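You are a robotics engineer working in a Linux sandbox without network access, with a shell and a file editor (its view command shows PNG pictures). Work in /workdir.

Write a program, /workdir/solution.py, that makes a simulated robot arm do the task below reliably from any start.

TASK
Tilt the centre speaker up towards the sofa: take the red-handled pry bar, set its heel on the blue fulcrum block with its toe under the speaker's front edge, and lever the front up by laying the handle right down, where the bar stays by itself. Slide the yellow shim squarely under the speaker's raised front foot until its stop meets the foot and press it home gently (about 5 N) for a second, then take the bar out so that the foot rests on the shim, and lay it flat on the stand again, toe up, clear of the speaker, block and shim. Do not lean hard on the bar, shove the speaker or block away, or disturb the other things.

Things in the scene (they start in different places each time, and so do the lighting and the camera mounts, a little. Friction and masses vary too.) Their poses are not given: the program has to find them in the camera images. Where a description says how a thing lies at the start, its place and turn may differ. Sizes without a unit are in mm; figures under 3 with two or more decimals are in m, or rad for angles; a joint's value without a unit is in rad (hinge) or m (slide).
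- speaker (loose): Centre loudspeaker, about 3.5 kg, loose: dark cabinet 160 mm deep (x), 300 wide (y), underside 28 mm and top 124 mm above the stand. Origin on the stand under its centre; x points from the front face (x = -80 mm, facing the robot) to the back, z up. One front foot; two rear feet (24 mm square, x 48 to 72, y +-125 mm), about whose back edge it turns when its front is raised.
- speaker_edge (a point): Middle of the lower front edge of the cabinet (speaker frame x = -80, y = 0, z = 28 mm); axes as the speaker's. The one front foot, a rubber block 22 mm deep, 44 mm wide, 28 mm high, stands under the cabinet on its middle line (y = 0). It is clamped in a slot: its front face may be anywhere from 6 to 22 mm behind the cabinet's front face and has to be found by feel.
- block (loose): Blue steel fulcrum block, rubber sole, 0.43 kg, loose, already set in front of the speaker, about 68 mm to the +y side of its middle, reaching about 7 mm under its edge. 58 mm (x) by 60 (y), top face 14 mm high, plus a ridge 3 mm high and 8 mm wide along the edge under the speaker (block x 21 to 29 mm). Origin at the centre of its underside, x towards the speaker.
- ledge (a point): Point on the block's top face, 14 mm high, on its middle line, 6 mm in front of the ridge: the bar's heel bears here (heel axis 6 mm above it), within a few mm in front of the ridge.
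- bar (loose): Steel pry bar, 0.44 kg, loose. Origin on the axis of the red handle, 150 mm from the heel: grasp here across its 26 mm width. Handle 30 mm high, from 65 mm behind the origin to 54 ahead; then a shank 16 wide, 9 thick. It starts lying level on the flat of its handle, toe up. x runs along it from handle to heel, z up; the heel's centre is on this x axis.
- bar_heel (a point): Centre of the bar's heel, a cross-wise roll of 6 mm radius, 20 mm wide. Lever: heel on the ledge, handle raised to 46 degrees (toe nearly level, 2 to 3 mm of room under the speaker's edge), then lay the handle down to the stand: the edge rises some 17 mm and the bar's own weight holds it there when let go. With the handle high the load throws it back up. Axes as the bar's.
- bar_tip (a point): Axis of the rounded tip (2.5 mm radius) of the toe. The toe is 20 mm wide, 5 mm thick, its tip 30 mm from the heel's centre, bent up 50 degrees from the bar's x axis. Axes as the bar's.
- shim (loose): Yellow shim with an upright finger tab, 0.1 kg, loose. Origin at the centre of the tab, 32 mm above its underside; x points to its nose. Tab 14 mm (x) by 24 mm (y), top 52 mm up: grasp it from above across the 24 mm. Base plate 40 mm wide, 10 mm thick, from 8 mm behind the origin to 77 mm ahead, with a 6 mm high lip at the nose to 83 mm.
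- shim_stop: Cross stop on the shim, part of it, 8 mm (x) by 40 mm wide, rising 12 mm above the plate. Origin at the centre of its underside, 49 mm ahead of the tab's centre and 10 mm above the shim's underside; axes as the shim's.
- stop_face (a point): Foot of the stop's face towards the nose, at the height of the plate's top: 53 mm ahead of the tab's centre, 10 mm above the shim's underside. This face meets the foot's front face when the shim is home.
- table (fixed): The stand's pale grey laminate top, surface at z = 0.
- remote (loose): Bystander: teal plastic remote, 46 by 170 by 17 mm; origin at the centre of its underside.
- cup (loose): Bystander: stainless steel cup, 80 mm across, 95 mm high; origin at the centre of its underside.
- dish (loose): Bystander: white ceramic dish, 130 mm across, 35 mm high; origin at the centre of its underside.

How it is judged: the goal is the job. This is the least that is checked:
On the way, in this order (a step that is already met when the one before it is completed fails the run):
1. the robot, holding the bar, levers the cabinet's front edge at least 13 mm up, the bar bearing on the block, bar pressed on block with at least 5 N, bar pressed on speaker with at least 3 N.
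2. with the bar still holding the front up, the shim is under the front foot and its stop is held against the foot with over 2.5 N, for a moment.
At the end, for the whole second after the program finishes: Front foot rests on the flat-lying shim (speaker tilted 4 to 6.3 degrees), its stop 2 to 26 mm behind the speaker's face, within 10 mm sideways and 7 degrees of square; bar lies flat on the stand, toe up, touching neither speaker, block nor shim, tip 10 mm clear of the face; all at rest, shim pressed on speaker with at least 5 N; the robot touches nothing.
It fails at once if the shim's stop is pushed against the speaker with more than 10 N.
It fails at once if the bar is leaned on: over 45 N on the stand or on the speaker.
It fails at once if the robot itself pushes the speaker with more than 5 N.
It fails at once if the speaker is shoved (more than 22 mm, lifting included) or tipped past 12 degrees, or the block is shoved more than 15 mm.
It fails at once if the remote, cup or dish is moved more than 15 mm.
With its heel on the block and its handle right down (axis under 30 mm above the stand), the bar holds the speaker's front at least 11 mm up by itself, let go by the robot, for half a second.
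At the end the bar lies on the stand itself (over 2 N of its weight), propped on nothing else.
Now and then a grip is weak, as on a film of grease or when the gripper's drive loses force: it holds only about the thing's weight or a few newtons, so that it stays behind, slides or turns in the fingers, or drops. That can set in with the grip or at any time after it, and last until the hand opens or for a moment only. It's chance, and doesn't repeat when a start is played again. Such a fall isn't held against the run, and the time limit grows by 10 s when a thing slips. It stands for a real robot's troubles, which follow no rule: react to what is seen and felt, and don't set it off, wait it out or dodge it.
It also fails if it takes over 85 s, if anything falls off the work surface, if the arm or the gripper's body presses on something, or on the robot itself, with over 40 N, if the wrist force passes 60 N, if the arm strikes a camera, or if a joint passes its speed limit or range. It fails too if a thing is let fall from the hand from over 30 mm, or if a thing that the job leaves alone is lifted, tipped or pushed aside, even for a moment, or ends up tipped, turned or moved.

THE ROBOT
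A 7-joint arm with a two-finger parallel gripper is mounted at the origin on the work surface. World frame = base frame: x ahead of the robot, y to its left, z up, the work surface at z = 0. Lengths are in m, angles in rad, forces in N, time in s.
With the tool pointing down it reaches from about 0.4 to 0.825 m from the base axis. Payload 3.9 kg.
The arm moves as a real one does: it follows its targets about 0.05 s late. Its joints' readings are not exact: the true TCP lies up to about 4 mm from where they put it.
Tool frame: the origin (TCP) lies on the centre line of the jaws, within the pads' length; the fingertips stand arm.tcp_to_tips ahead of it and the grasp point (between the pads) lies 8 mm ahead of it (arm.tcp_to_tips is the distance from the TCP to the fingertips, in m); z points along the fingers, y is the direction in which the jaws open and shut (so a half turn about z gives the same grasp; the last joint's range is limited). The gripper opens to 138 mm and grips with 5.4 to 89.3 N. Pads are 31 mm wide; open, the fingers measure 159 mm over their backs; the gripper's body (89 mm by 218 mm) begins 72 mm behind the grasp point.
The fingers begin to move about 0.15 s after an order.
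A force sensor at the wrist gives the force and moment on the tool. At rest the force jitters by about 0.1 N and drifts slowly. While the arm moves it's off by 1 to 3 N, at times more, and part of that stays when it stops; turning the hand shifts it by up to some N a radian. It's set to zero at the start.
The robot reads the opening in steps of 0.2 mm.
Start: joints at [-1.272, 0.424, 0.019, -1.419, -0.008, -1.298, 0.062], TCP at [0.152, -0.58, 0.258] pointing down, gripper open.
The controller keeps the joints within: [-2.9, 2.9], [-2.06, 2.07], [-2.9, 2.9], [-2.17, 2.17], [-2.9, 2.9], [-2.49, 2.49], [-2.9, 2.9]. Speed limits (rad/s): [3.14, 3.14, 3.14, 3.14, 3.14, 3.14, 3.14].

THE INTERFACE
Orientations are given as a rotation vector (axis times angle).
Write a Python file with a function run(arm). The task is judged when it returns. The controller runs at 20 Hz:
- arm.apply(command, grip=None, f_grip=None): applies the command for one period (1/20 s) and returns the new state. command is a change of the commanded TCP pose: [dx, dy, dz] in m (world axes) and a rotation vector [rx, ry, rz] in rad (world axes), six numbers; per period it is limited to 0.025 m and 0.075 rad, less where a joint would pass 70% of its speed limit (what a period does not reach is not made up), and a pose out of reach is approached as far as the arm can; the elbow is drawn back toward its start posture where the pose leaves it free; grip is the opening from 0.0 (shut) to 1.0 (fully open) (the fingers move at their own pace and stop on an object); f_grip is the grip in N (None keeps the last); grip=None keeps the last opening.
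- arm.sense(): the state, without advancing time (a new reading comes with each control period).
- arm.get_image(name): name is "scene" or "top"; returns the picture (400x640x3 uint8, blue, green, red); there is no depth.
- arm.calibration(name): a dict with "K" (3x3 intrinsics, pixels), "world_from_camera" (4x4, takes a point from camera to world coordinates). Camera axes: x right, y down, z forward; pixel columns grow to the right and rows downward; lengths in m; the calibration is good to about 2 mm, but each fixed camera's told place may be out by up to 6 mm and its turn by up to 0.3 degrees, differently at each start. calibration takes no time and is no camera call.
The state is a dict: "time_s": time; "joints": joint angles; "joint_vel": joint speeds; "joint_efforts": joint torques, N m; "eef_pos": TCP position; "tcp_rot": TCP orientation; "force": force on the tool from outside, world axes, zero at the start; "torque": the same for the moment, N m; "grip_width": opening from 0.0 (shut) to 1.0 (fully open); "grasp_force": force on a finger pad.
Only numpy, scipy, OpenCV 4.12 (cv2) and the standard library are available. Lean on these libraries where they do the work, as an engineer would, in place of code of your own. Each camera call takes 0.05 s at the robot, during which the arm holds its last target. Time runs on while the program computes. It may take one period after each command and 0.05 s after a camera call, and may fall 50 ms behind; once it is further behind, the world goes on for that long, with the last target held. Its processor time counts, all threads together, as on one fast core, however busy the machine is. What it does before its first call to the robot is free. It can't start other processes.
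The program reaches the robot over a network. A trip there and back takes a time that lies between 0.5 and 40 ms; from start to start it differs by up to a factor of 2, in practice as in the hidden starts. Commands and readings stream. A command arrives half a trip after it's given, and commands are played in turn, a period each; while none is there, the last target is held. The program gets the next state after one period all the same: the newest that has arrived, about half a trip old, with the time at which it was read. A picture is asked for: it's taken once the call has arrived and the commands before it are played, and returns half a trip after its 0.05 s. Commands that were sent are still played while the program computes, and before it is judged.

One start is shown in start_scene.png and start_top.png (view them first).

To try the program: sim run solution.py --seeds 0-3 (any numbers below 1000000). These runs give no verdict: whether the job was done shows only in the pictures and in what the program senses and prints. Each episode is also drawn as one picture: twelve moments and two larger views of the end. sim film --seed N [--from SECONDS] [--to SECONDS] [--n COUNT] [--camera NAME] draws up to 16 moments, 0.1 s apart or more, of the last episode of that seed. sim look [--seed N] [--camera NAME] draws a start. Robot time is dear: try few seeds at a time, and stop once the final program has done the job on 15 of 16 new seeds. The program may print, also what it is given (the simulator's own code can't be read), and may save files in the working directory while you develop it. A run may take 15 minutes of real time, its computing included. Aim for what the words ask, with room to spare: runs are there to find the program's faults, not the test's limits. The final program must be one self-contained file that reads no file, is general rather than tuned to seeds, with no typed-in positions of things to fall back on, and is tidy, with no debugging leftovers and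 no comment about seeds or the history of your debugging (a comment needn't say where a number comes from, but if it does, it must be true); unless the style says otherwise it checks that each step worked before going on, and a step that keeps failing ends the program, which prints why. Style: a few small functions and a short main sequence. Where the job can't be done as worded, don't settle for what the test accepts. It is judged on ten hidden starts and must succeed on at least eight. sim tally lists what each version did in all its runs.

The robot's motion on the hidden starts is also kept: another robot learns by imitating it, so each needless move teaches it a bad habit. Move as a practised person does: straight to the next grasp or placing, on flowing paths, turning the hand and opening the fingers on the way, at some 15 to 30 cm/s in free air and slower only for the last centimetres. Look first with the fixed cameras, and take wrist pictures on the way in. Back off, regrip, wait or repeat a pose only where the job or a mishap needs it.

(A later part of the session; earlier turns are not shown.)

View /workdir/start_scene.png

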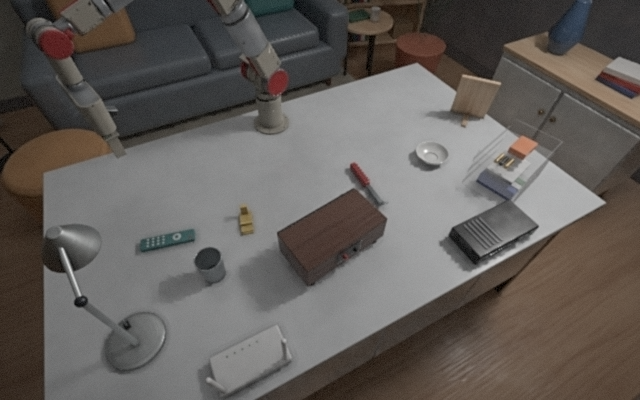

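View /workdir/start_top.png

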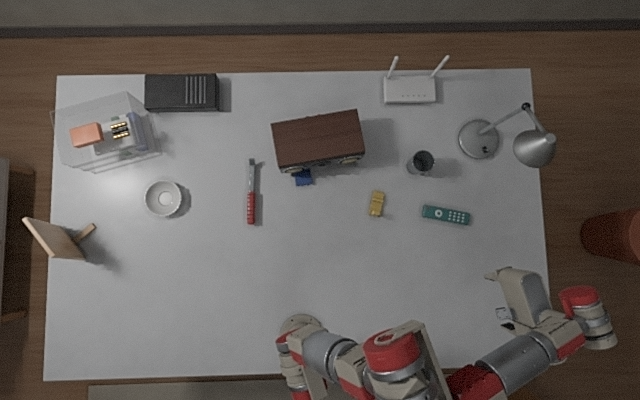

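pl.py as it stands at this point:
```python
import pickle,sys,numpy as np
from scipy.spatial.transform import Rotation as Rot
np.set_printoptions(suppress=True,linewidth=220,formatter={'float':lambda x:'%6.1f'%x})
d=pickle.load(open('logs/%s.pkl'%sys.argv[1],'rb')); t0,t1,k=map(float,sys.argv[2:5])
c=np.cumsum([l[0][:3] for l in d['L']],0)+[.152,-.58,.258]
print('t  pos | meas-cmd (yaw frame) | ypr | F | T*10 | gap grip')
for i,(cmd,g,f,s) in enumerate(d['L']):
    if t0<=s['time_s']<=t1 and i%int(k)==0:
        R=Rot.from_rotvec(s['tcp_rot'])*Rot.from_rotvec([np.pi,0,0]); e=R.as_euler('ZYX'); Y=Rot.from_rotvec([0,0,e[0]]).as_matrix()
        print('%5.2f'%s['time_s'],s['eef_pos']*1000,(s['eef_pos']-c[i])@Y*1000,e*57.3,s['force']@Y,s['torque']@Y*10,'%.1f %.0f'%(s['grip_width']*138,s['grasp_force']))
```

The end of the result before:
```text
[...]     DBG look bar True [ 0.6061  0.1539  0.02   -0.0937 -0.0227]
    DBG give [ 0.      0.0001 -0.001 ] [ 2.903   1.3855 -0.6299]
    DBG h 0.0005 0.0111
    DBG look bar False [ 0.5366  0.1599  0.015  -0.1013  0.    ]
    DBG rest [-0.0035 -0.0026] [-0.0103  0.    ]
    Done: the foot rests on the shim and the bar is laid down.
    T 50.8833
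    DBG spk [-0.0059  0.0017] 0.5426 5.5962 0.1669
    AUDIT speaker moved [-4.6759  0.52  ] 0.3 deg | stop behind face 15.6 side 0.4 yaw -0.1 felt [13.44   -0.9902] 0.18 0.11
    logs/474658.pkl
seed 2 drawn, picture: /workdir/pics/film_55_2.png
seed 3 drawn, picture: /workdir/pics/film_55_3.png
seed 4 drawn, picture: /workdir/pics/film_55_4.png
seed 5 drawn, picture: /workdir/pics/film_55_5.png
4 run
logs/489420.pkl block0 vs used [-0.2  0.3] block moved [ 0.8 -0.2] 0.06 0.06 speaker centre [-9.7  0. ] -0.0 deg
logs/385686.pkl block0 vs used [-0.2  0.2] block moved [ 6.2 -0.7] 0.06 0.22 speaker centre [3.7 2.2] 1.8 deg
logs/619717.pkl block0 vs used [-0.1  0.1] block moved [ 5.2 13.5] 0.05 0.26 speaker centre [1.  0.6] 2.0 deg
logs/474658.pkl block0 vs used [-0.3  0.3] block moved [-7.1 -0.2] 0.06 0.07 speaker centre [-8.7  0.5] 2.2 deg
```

```bash
cd /workdir; cat > seq.py <<'E'
import pickle,sys,numpy as np,cv2,solution as S
d=pickle.load(open('logs/%s.pkl'%sys.argv[1],'rb')); cx,cy=map(float,sys.argv[2:4]); ks=list(map(int,sys.argv[4:]))
class A:
    k=0
    def calibration(s,n): return d['cal'][n]
    def get_image(s,n): return [i[2] for i in d['I'] if i[1]==n][s.k]
a=A(); s=S.Scene(a); T=[i[0] for i in d['I'] if i[1]=='top']; tiles=[]
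for a.k in ks:
    s.snap(); col=[]
    for c in s.cameras:
        u,v=c.project(S.place(s.speaker,cx,cy,.02)[:3]).astype(int); r=50
        col.append(cv2.putText(cv2.resize(np.clip(c.picture[v-r:v+r,u-r:u+r]*1.4,0,255).astype('uint8'),(400,400),interpolation=cv2.INTER_CUBIC),'%.1f'%T[a.k],(5,20),0,.6,(0,0,255)))
    tiles.append(np.vstack(col))
cv2.imwrite('pics/z_%s.png'%sys.argv[1],np.hstack(tiles))
E
python3 seq.py 489420 -.3 .06 1 2 4 6; python3 seq.py 619717 -.22 .02 3 4 5 7; python3 seq.py 385686 -.25 .08 1 2 3 6; python3 pl.py 619717 22.6 25.4 1;  python3 pl.py 489420 6.0 8.5 1; python3 pl.py 385686 9.7 12.3 2
```

View /workdir/pics/z_489420.png

View /workdir/pics/z_619717.png

View /workdir/pics/z_385686.png

```text
t  pos | meas-cmd (yaw frame) | ypr | F | T*10 | gap grip
22.61 [ 555.4    9.9   56.6] [  -0.1   -4.4    0.4] [   3.5   -8.0   -0.0] [  -0.7   -0.5   -0.9] [   0.0    2.4   -0.0] 23.9 50
22.66 [ 555.8    9.4   56.1] [   0.2   -4.9    0.5] [   3.5   -8.1   -0.0] [  -0.9   -0.9   -1.1] [  -0.7    2.4   -0.3] 23.9 50
22.71 [ 556.1   10.0   55.7] [   0.5   -4.3    0.6] [   3.6   -8.1   -0.0] [  -1.1   -0.5   -0.7] [  -0.2    2.6   -0.1] 23.9 50
22.76 [ 556.6   11.3   55.2] [   1.1   -3.1    0.6] [   3.7   -8.1    0.0] [  -0.1    0.6   -1.4] [   0.2    2.2   -0.0] 23.9 50
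22.81 [ 556.8   12.3   54.8] [   1.4   -2.1    0.7] [   3.8   -8.2    0.0] [  -1.1    0.1   -1.6] [   0.2    2.6    0.0] 23.9 50
22.86 [ 557.2   13.1   54.3] [   1.8   -1.4    0.9] [   3.8   -8.2    0.0] [  -0.7    0.1   -1.9] [   0.3    2.5   -0.1] 23.9 50
22.91 [ 557.6   13.6   54.0] [   2.3   -0.8    1.1] [   3.9   -8.2    0.0] [  -0.8    0.4   -1.2] [   0.3    2.4    0.0] 23.9 50
22.96 [ 557.9   14.1   53.6] [   2.6   -0.4    1.2] [   4.0   -8.3    0.0] [  -0.8   -0.1   -0.7] [   0.2    2.5    0.0] 23.9 50
23.01 [ 558.3   14.5   53.2] [   3.0   -0.1    1.4] [   4.0   -8.3    0.0] [  -0.3   -0.5   -1.5] [   0.1    2.5   -0.0] 23.9 50
23.06 [ 558.6   14.7   52.8] [   3.3    0.2    1.6] [   4.0   -8.3    0.0] [  -0.7    0.3   -1.4] [   0.2    2.4   -0.1] 23.9 50
23.11 [ 558.9   14.8   52.5] [   3.7    0.3    1.7] [   4.0   -8.4    0.0] [  -1.1    0.2   -1.4] [   0.3    2.5    0.0] 23.9 50
23.16 [ 559.1   14.8   51.9] [   3.8    0.2    1.8] [   4.0   -8.4    0.0] [   0.0   -0.1   -1.2] [   0.2    1.7   -0.0] 23.9 50
23.21 [ 558.2   14.7   51.0] [   3.0    0.2    1.4] [   4.0   -8.3    0.0] [  -0.7    0.1   -0.8] [   0.2    2.5    0.0] 23.9 50
23.26 [ 557.4   14.6   50.0] [   2.1    0.1    0.9] [   4.0   -8.2    0.0] [  -1.0    0.4   -1.3] [   0.2    2.8   -0.0] 23.9 50
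23.31 [ 557.0   14.5   49.2] [   1.7    0.0    0.7] [   4.0   -8.2    0.0] [  -0.3   -0.0   -1.4] [   0.2    2.6   -0.0] 23.9 50
23.36 [ 557.3   14.4   49.2] [   2.0   -0.1    1.2] [   4.0   -8.2   -0.0] [  -1.4   -0.0    3.8] [   0.3    2.7    0.1] 23.9 50
23.41 [ 557.6   14.3   49.1] [   2.3   -0.2   -0.1] [   4.0   -8.3   -0.0] [  -1.7    0.1    5.0] [   0.2    2.2    0.0] 23.9 50
23.46 [ 557.6   14.2   49.1] [   2.1   -0.2   -1.8] [   4.0   -8.3   -0.0] [  -1.5    0.4    5.1] [   0.4    2.0    0.1] 23.9 50
23.51 [ 557.5   14.2   49.1] [   1.6   -0.2   -1.8] [   4.1   -8.2   -0.1] [  -0.4   -0.3    3.9] [  -0.6   -0.3   -0.1] 23.9 50
23.56 [ 557.3   14.3   49.1] [   0.8   -0.2   -1.8] [   4.1   -8.2   -0.1] [   0.0    0.4    4.4] [  -0.2   -1.4   -0.0] 23.9 50
23.61 [ 557.3   14.3   49.1] [   0.0   -0.2   -1.7] [   4.2   -8.2   -0.1] [  -0.0   -0.0    5.1] [   0.1   -1.4    0.1] 23.9 50
23.66 [ 557.3   14.3   49.1] [  -1.0   -0.1   -1.8] [   4.3   -8.1   -0.1] [  -0.1    0.1    6.0] [   0.2   -1.4    0.0] 23.9 50
23.71 [ 557.3   14.3   49.1] [  -2.2   -0.2   -1.8] [   4.3   -8.1   -0.1] [  -0.5   -0.4    4.4] [  -0.6   -1.1   -0.1] 23.9 50
23.76 [ 557.3   14.3   49.1] [  -3.6   -0.1   -1.7] [   4.3   -8.0   -0.1] [   0.2   -0.0    3.1] [  -0.5   -1.0   -0.0] 23.9 50
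23.81 [ 557.4   14.3   49.1] [  -5.0   -0.1   -1.7] [   4.3   -7.8   -0.0] [  -2.6    0.4    4.2] [  -0.4    2.5   -0.0] 23.9 50
23.86 [ 559.2   14.4   49.2] [  -5.1   -0.1   -1.7] [   4.2   -7.8   -0.0] [  -1.6    0.7    2.4] [  -0.6    2.2   -0.1] 23.9 50
23.91 [ 561.5   14.7   49.1] [  -4.7   -0.0   -1.8] [   3.8   -7.8    0.0] [  -1.0    0.6    1.7] [  -0.3    2.1   -0.2] 23.9 21
23.96 [ 563.6   14.9   49.0] [  -4.4    0.0   -1.6] [   3.8   -7.8    0.0] [  -1.5    0.4    0.5] [   0.1    2.3    0.2] 23.9 8
24.01 [ 566.2   15.0   49.1] [  -1.7   -0.1   -1.6] [   3.9   -7.9    0.0] [   0.4    0.3   -0.5] [   0.2    1.4    0.0] 23.9 12
24.06 [ 566.9   14.9   49.1] [  -0.6   -0.2   -1.5] [   3.9   -7.9    0.0] [   0.2    0.4   -1.5] [   0.2    1.4   -0.0] 23.9 12
24.11 [ 566.4   14.7   49.0] [  -0.4   -0.4   -1.5] [   3.9   -7.9    0.0] [  -2.3    0.4    0.6] [   0.8    3.4    0.2] 23.9 12
24.16 [ 567.0   14.8   49.1] [   1.2   -0.4   -1.4] [   3.9   -7.9    0.0] [  -0.3   -0.1   -1.7] [   0.3    1.7   -0.0] 23.9 12
24.21 [ 566.6   14.8   49.1] [   1.7   -0.3   -1.4] [   3.8   -7.9    0.0] [  -1.9    0.3    0.1] [   0.7    2.5    0.0] 23.9 12
24.26 [ 567.1   14.7   49.0] [   3.0   -0.4   -1.3] [   3.8   -8.0    0.0] [  -0.8    0.4   -1.6] [   0.2    2.2    0.0] 23.9 12
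24.31 [ 567.2   14.6   49.0] [   3.5   -0.6   -1.3] [   3.8   -8.0   -0.0] [  -0.8    0.2    0.5] [   0.8    1.1    0.0] 23.9 12
24.36 [ 567.1   14.5   49.0] [   3.5   -0.6   -1.3] [   3.8   -8.1   -0.0] [  -0.6    0.5    2.9] [   1.7   -0.0    0.1] 23.9 12
24.41 [ 566.8   14.6   49.0] [   3.2   -0.6   -1.3] [   3.7   -8.1   -0.0] [  -0.3    0.4    2.9] [   0.3   -0.6   -0.1] 23.9 12
24.46 [ 566.2   14.6   49.0] [   2.7   -0.5   -1.3] [   3.6   -8.1   -0.0] [  -0.5    0.1    2.9] [   0.4   -0.4   -0.0] 23.9 12
24.51 [ 565.6   14.7   49.0] [   2.1   -0.4   -1.3] [   3.7   -8.1    0.0] [  -0.5   -0.2    2.7] [   0.3   -0.2   -0.0] 23.9 12
24.56 [ 564.5   14.8   48.6] [   0.9   -0.2   -1.7] [   3.7   -8.0    0.0] [  -1.1    0.4   -0.0] [   0.3    1.9    0.0] 28.4 0
24.61 [ 563.5   14.8   48.2] [  -0.1   -0.2   -2.1] [   3.7   -7.9    0.0] [  -1.4    0.3   -0.5] [   0.2    2.4   -0.0] 38.8 0
24.66 [ 563.6   14.7   48.5] [  -0.0   -0.2   -1.8] [   3.7   -7.9    0.0] [  -1.0    0.1   -0.1] [   0.2    1.7    0.0] 51.4 0
24.71 [ 563.6   14.7   48.8] [   0.0   -0.2   -1.5] [   3.7   -7.9    0.0] [  -0.6   -0.4   -0.1] [   0.2    1.8    0.0] 60.8 0
24.76 [ 563.6   14.7   49.0] [  -0.0   -0.3   -1.4] [   3.8   -7.9    0.0] [  -1.2   -0.3   -0.3] [   0.2    1.8    0.0] 64.2 0
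24.81 [ 563.6   14.7   49.3] [   0.1   -0.3   -1.7] [   3.8   -8.0    0.0] [  -1.1   -0.0   -0.8] [   0.2    1.9   -0.0] 65.3 0
24.86 [ 563.8   14.7   50.0] [   0.5   -0.3   -2.4] [   3.8   -8.0    0.0] [  -0.8    0.4   -1.3] [   0.2    2.0    0.0] 65.8 0
24.91 [ 564.0   14.6   51.6] [   1.1   -0.4   -3.8] [   3.8   -8.1    0.0] [  -0.1   -0.1   -1.0] [   0.2    1.3   -0.0] 65.8 0
24.96 [ 562.8   14.5   54.1] [   0.5   -0.4   -5.9] [   3.7   -8.0    0.0] [  -1.2    0.2   -0.4] [   0.2    1.6    0.0] 66.0 0
25.01 [ 560.8   14.4   58.1] [  -0.5   -0.4   -8.6] [   3.7   -7.9    0.0] [  -0.5    1.0   -0.8] [   0.2    1.6   -0.0] 66.0 0
25.06 [ 558.3   14.1   63.9] [  -1.7   -0.5  -11.4] [   3.7   -7.7    0.1] [  -0.1    1.8   -1.1] [   0.2    1.3    0.0] 66.0 0
25.11 [ 555.2   13.9   71.6] [  -3.4   -0.5  -14.2] [   3.7   -7.5    0.1] [  -0.6    0.9   -2.1] [   0.1    2.7    0.0] 66.0 0
25.16 [ 553.4   13.6   81.6] [  -3.6   -0.6  -15.7] [   3.6   -7.5    0.2] [  -0.7    0.7   -3.0] [   0.3    2.1   -0.1] 66.0 0
25.21 [ 552.3   13.4   93.3] [  -3.1   -0.8  -15.5] [   3.7   -7.6    0.1] [  -1.2    0.0    0.1] [  -0.1    1.8   -0.1] 66.0 0
25.26 [ 551.2   13.5  105.2] [  -2.6   -0.6  -14.3] [   3.7   -7.6    0.2] [   0.2   -1.1   -0.4] [   0.2    1.7    0.0] 66.0 0
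25.31 [ 550.0   13.7  116.4] [  -2.5   -0.3  -12.2] [   3.7   -7.7    0.2] [  -1.6   -1.3    1.9] [   0.1    1.7   -0.1] 66.0 0
25.36 [ 549.0   13.9  125.9] [  -2.6   -0.1   -9.9] [   3.8   -7.8    0.1] [  -0.2   -0.5    1.3] [   0.1    1.7   -0.0] 66.0 0
t  pos | meas-cmd (yaw frame) | ypr | F | T*10 | gap grip
 6.03 [ 409.8  129.3  108.2] [   0.6    9.5   -6.5] [ -11.3   18.6    0.2] [  -2.9    2.1   -2.8] [   0.6   -4.8   -0.0] 25.8 69
 6.08 [ 409.9  120.9  112.8] [   0.2   10.4   -7.0] [ -10.3   20.5    0.2] [  -2.6    0.7   -4.4] [   0.7   -5.9   -0.1] 25.8 69
 6.13 [ 410.7  111.8  117.7] [  -0.0   11.3   -7.3] [  -9.6   22.6    0.3] [  -0.9    0.6   -5.1] [   0.3   -6.8    0.1] 25.8 69
 6.18 [ 412.1  102.5  122.8] [  -0.2   12.6   -7.6] [  -9.5   24.8    0.2] [  -1.1    3.2   -4.8] [   0.7   -8.8   -0.2] 26.0 6
 6.23 [ 413.9   92.9  127.9] [  -0.3   14.0   -7.9] [  -9.0   27.1    0.3] [  -0.4    1.3   -4.7] [   0.8   -9.3   -0.3] 26.0 5
 6.28 [ 415.8   82.5  133.0] [  -0.5   14.6   -8.0] [  -8.6   29.5    0.5] [  -0.4    0.4   -4.9] [   0.7  -10.0    0.0] 26.0 5
 6.33 [ 417.9   71.7  137.9] [  -0.7   14.7   -8.0] [  -8.7   32.0    0.5] [  -0.4    2.0   -5.3] [  -0.1  -10.8    0.0] 26.0 5
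 6.38 [ 419.9   61.0  142.8] [  -1.5   14.3   -7.5] [  -8.7   34.5    0.6] [  -2.3    2.1   -5.5] [   0.8   -9.2   -0.6] 26.0 5
 6.43 [ 423.2   49.9  146.6] [  -1.2   12.8   -7.3] [  -9.1   36.6    0.3] [   0.6    1.0   -5.0] [  -0.1  -11.8    0.1] 26.0 5
 6.48 [ 426.9   38.8  149.6] [  -0.8   10.0   -6.8] [  -9.3   38.6    0.1] [   0.6    2.6   -2.9] [   0.1  -12.4    0.1] 26.0 5
 6.53 [ 430.7   27.9  152.0] [  -0.5    6.0   -5.8] [  -9.3   40.3    0.1] [   3.2    0.1   -2.9] [  -0.0  -11.7    0.4] 26.0 5
 6.58 [ 434.7   18.4  153.8] [  -0.5    1.7   -4.4] [  -9.3   41.8    0.4] [   1.6    0.0    0.0] [   1.2   -9.1    0.4] 25.8 70
 6.63 [ 438.0   11.2  155.3] [  -1.6   -1.9   -2.3] [  -9.8   43.0    0.4] [  -2.9   -2.2    3.1] [   2.6   -5.4    2.2] 25.8 70
 6.68 [ 441.4    6.8  156.5] [  -2.9   -4.0    0.3] [  -9.8   44.1    0.3] [  -2.8    0.5    8.1] [   4.2    4.4    0.8] 25.8 70
 6.73 [ 444.1    5.8  157.7] [  -5.0   -3.8    3.2] [  -9.6   45.0    0.4] [  -2.2    1.4   11.0] [   2.9    8.7    0.3] 25.8 70
 6.78 [ 446.7    5.9  158.4] [  -6.8   -3.1    5.6] [  -9.7   45.7    0.1] [  -7.0    0.6   19.4] [  -0.3   25.7    0.6] 25.8 70
 6.83 [ 448.6    6.3  158.7] [   1.8    0.8    0.3] [ -10.0   46.1   -0.2] [  -3.4    0.7   25.9] [  -1.6   30.2    0.1] 25.8 70
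 6.88 [ 448.5    6.2  157.9] [   1.8    0.6   -0.4] [  -9.7   45.9    0.0] [  -5.0   -1.2    5.7] [  -1.9    3.6    2.3] 26.0 12
 6.93 [ 449.4    6.6  157.0] [   0.9    0.5   -1.0] [ -10.0   45.6   -0.1] [  -5.1    1.4    6.3] [   0.2    4.7   -1.1] 26.0 12
 6.98 [ 450.5    6.8  156.1] [   1.8    1.0   -1.9] [  -9.9   45.5   -0.1] [  -1.9    0.0    5.7] [  -1.1    0.8    0.4] 26.0 12
 7.03 [ 450.9    7.2  155.2] [   2.2    1.4   -2.7] [  -9.8   45.4   -0.1] [  -1.9    1.1   -0.8] [  -0.1   -8.9   -0.1] 26.0 12
 7.08 [ 451.1    7.3  155.2] [   2.4    1.6   -2.7] [  -9.8   45.3   -0.1] [  -1.0    0.9   -1.9] [  -0.2  -12.1   -0.2] 26.0 12
 7.13 [ 450.9    7.3  155.3] [   2.2    1.5   -2.7] [  -9.6   45.4    0.1] [  -0.2    1.2   -0.8] [   0.6   -9.1   -0.3] 30.5 0
 7.18 [ 450.8    6.9  155.4] [   2.2    1.1   -2.5] [  -9.7   45.4    0.0] [   0.1    0.7   -0.4] [   0.2   -9.6   -0.0] 41.0 0
 7.23 [ 450.3    6.5  155.9] [   1.7    0.6   -2.0] [  -9.7   45.5    0.0] [  -0.6    0.4    0.0] [   0.1   -8.9   -0.0] 53.5 0
 7.28 [ 449.9    6.2  156.2] [   1.4    0.3   -1.8] [  -9.7   45.6   -0.0] [  -0.6    0.4   -0.1] [   0.2   -9.2   -0.0] 61.5 0
 7.33 [ 449.8    6.0  156.6] [   1.3    0.0   -1.5] [  -9.8   45.6   -0.0] [  -0.6    0.9   -0.8] [   0.2   -9.1    0.1] 64.4 0
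 7.38 [ 450.0    5.9  157.1] [   1.0   -0.0   -1.4] [  -9.8   45.6   -0.0] [  -0.6    0.9   -0.7] [   0.1   -9.1    0.0] 65.6 0
 7.43 [ 450.2    5.8  157.7] [   0.2   -0.1   -1.7] [  -9.8   45.7   -0.0] [  -0.7    0.4   -0.5] [   0.2   -9.0    0.0] 65.8 0
 7.48 [ 451.0    5.6  158.7] [  -0.7   -0.1   -2.3] [  -9.8   45.7   -0.0] [  -0.6    0.7   -1.4] [   0.3   -9.2    0.0] 66.0 0
 7.53 [ 452.6    5.4  160.4] [  -1.5   -0.1   -3.0] [  -9.8   45.8   -0.0] [  -0.3    0.4   -0.9] [   0.2   -9.2    0.0] 66.0 0
 7.58 [ 454.9    5.0  162.9] [  -2.2   -0.1   -3.5] [  -9.7   45.8    0.0] [   0.0    0.4   -0.0] [   0.2   -9.2   -0.0] 66.0 0
 7.63 [ 457.8    4.6  165.8] [  -2.5    0.0   -3.7] [  -9.7   45.8    0.0] [   0.0    0.4   -0.9] [   0.3   -9.2   -0.0] 66.0 0
 7.68 [ 460.9    4.2  168.9] [  -2.4    0.1   -3.6] [  -9.6   45.8    0.1] [   0.3   -0.3   -0.3] [   0.3   -9.1   -0.1] 66.0 0
 7.73 [ 464.0    3.8  172.0] [  -2.0    0.2   -3.1] [  -9.7   45.8    0.1] [  -0.3    0.5   -1.0] [   0.2   -9.1    0.1] 66.0 0
 7.78 [ 466.6    3.4  174.5] [  -1.3    0.3   -2.4] [  -9.7   45.8    0.1] [  -1.1    0.7   -0.8] [   0.3   -9.1    0.0] 66.0 0
 7.83 [ 468.5    3.1  176.5] [  -0.6    0.4   -1.7] [  -9.7   45.8    0.1] [   0.0   -0.6   -0.1] [   0.2   -9.1    0.0] 66.0 0
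 7.88 [ 469.6    2.9  177.6] [   0.0    0.4   -1.0] [  -9.7   45.8    0.1] [  -0.1   -0.1    0.1] [   0.2   -9.0    0.1] 66.0 0
 7.93 [ 470.1    2.9  178.2] [   0.4    0.4   -0.6] [  -9.7   45.8    0.1] [  -0.2    0.3   -0.2] [   0.2   -9.0   -0.0] 66.0 0
 7.98 [ 470.2    2.9  178.3] [   0.4    0.4   -0.5] [  -9.7   45.9    0.1] [  -0.1    0.7   -0.4] [   0.2   -9.1    0.0] 66.0 0
 8.21 [ 470.1    2.5  178.3] [   0.5   -0.1   -0.5] [  -9.8   45.9    0.0] [  -0.3    0.7   -0.8] [   0.2   -9.2   -0.1] 66.0 0
 8.26 [ 470.1    2.2  178.3] [   0.6   -0.6   -0.4] [  -9.8   45.9   -0.0] [  -0.3    0.7   -0.8] [   0.1   -9.2    0.1] 66.0 0
 8.31 [ 470.0    2.0  178.3] [   1.2   -1.6    0.0] [  -9.9   45.9   -0.1] [  -0.4    0.9   -0.8] [   0.2   -9.1    0.1] 66.0 0
 8.36 [ 470.4    1.9  177.9] [   2.7   -3.1    0.2] [ -10.0   45.8   -0.1] [  -1.4    0.5    0.8] [   0.1   -7.8    0.1] 66.0 0
 8.41 [ 470.9    2.1  175.3] [   5.0   -5.3   -1.3] [ -10.1   45.3   -0.1] [   2.4    1.1   -0.7] [   0.4  -10.4   -0.1] 66.0 0
 8.46 [ 469.1    2.7  173.1] [   5.9   -8.7   -1.8] [ -10.4   44.8   -0.2] [   1.7    0.6   -1.1] [   0.4   -9.1   -0.0] 66.0 0
t  pos | meas-cmd (yaw frame) | ypr | F | T*10 | gap grip
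 9.73 [ 562.1   62.3  131.0] [   2.6    0.2    0.8] [ -10.2   41.8   -0.0] [  -2.8   -1.1    5.4] [  -0.3    2.9    0.4] 25.8 70
 9.83 [ 557.6   63.5  126.3] [   2.5    0.6    0.8] [ -10.3   39.3   -0.1] [  -1.4   -0.8    3.7] [  -1.2    1.9    0.3] 25.8 70
 9.93 [ 553.3   64.3  121.7] [   2.4    0.6    1.0] [ -10.3   36.9   -0.0] [  -0.5   -1.7    4.3] [  -0.6    4.7   -0.2] 25.8 70
10.03 [ 549.0   65.0  116.9] [   2.0    0.7    1.0] [ -10.3   34.6   -0.1] [  -2.2   -1.5    2.7] [  -0.7    4.7   -0.1] 25.8 70
10.13 [ 547.7   65.4  110.4] [   4.0    0.8    0.2] [ -10.2   31.7    0.1] [   1.8   -0.3   -0.2] [  -0.0   -7.0    0.3] 31.0 0
10.23 [ 544.5   65.9  104.7] [   4.2    0.7   -0.1] [ -10.2   29.3    0.1] [   2.3    1.6   -0.5] [   0.1   -6.9    0.2] 32.0 0
10.33 [ 541.3   66.6   99.5] [   4.1    0.9    0.2] [ -10.2   26.9    0.1] [   1.8   -0.6   -1.0] [   0.2   -6.4    0.3] 32.0 0
10.43 [ 538.3   67.3   94.0] [   4.0    1.0    0.4] [ -10.2   24.5    0.1] [   1.6    0.4   -0.2] [   0.1   -5.8    0.2] 32.0 0
10.53 [ 535.6   67.8   88.5] [   4.1    1.0    0.8] [ -10.3   22.1    0.1] [   2.7   -0.7   -0.4] [   0.2   -3.8   -0.7] 25.1 70
10.63 [ 532.6   68.2   82.9] [   3.4    0.9    1.0] [ -10.3   19.8    0.1] [   0.8   -1.3    0.5] [   0.1   -1.4   -0.4] 25.1 70
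10.73 [ 529.8   68.7   77.1] [   3.1    1.0    1.2] [ -10.3   17.4    0.1] [   1.1   -2.0    0.7] [   0.0    0.0   -0.5] 25.1 70
10.83 [ 527.2   69.2   71.2] [   2.6    1.0    1.4] [ -10.3   15.0    0.1] [   1.0   -0.8    1.3] [  -0.2    1.4   -0.3] 25.1 70
10.93 [ 524.9   69.7   65.2] [   2.1    1.1    1.6] [ -10.3   12.7    0.1] [   0.8    0.2    1.8] [   0.0    1.3   -0.5] 25.1 70
11.03 [ 522.8   70.1   59.1] [   1.5    1.2    1.8] [ -10.3   10.3    0.1] [   0.9    0.2    3.2] [   0.1    0.8   -0.5] 25.1 70
11.13 [ 521.0   70.4   53.1] [   1.0    1.1    1.9] [ -10.3    8.0    0.0] [   0.5    0.4    3.1] [   0.8    0.7   -0.2] 25.1 70
11.23 [ 519.4   70.7   46.9] [   0.4    1.1    1.8] [ -10.2    5.7    0.0] [   0.3   -0.1    2.3] [   0.9    0.1   -0.1] 25.1 70
11.33 [ 518.2   70.9   41.5] [  -0.1    1.2    1.1] [ -10.2    3.7    0.0] [  -0.8   -0.7    2.1] [   0.9    0.7    0.1] 25.1 70
11.43 [ 517.5   71.0   37.4] [  -0.5    1.2    0.5] [ -10.2    2.2    0.0] [  -1.1    0.2    3.0] [   0.9    1.3    0.2] 25.1 70
11.53 [ 517.0   71.1   34.2] [  -0.7    1.2    0.1] [ -10.2    1.0   -0.0] [  -1.6    0.6    3.0] [   0.8    2.1    0.2] 25.1 70
11.63 [ 516.5   71.0   31.5] [  -1.0    1.0   -0.5] [ -10.1    0.0   -0.0] [  -2.1   -0.2    3.0] [   1.2    3.8    0.3] 25.1 70
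11.73 [ 516.2   70.5   29.6] [  -1.1    0.4   -0.9] [  -9.9   -0.9   -0.0] [  -1.9    0.6    2.1] [   1.1    5.7    0.3] 25.1 70
11.83 [ 516.1   70.1   28.1] [   2.9   -0.0   -1.6] [  -9.7   -1.6   -0.0] [   0.1   -0.1   -0.3] [   1.1    4.5    0.2] 25.1 70
11.93 [ 516.2   70.2   28.3] [   3.0    0.1   -1.4] [  -9.8   -2.2    0.1] [   6.2    0.0   -6.7] [   0.3    3.4    0.3] 25.1 70
12.03 [ 514.7   69.1   29.6] [   1.6   -1.2   -0.2] [  -9.9   -2.0   -0.1] [   1.2   -1.3    1.2] [  -0.4    1.0    0.2] 39.8 0
12.13 [ 515.1   69.4   29.9] [   2.0   -0.9   -0.3] [  -9.8   -2.1   -0.1] [   2.8   -0.1    0.1] [   0.3   -0.9    0.1] 48.8 0
12.23 [ 514.3   69.7   31.0] [   1.3   -0.7   -2.4] [  -9.9   -2.0   -0.0] [   2.4    0.3   -1.0] [   0.3   -0.6    0.2] 53.0 0
```

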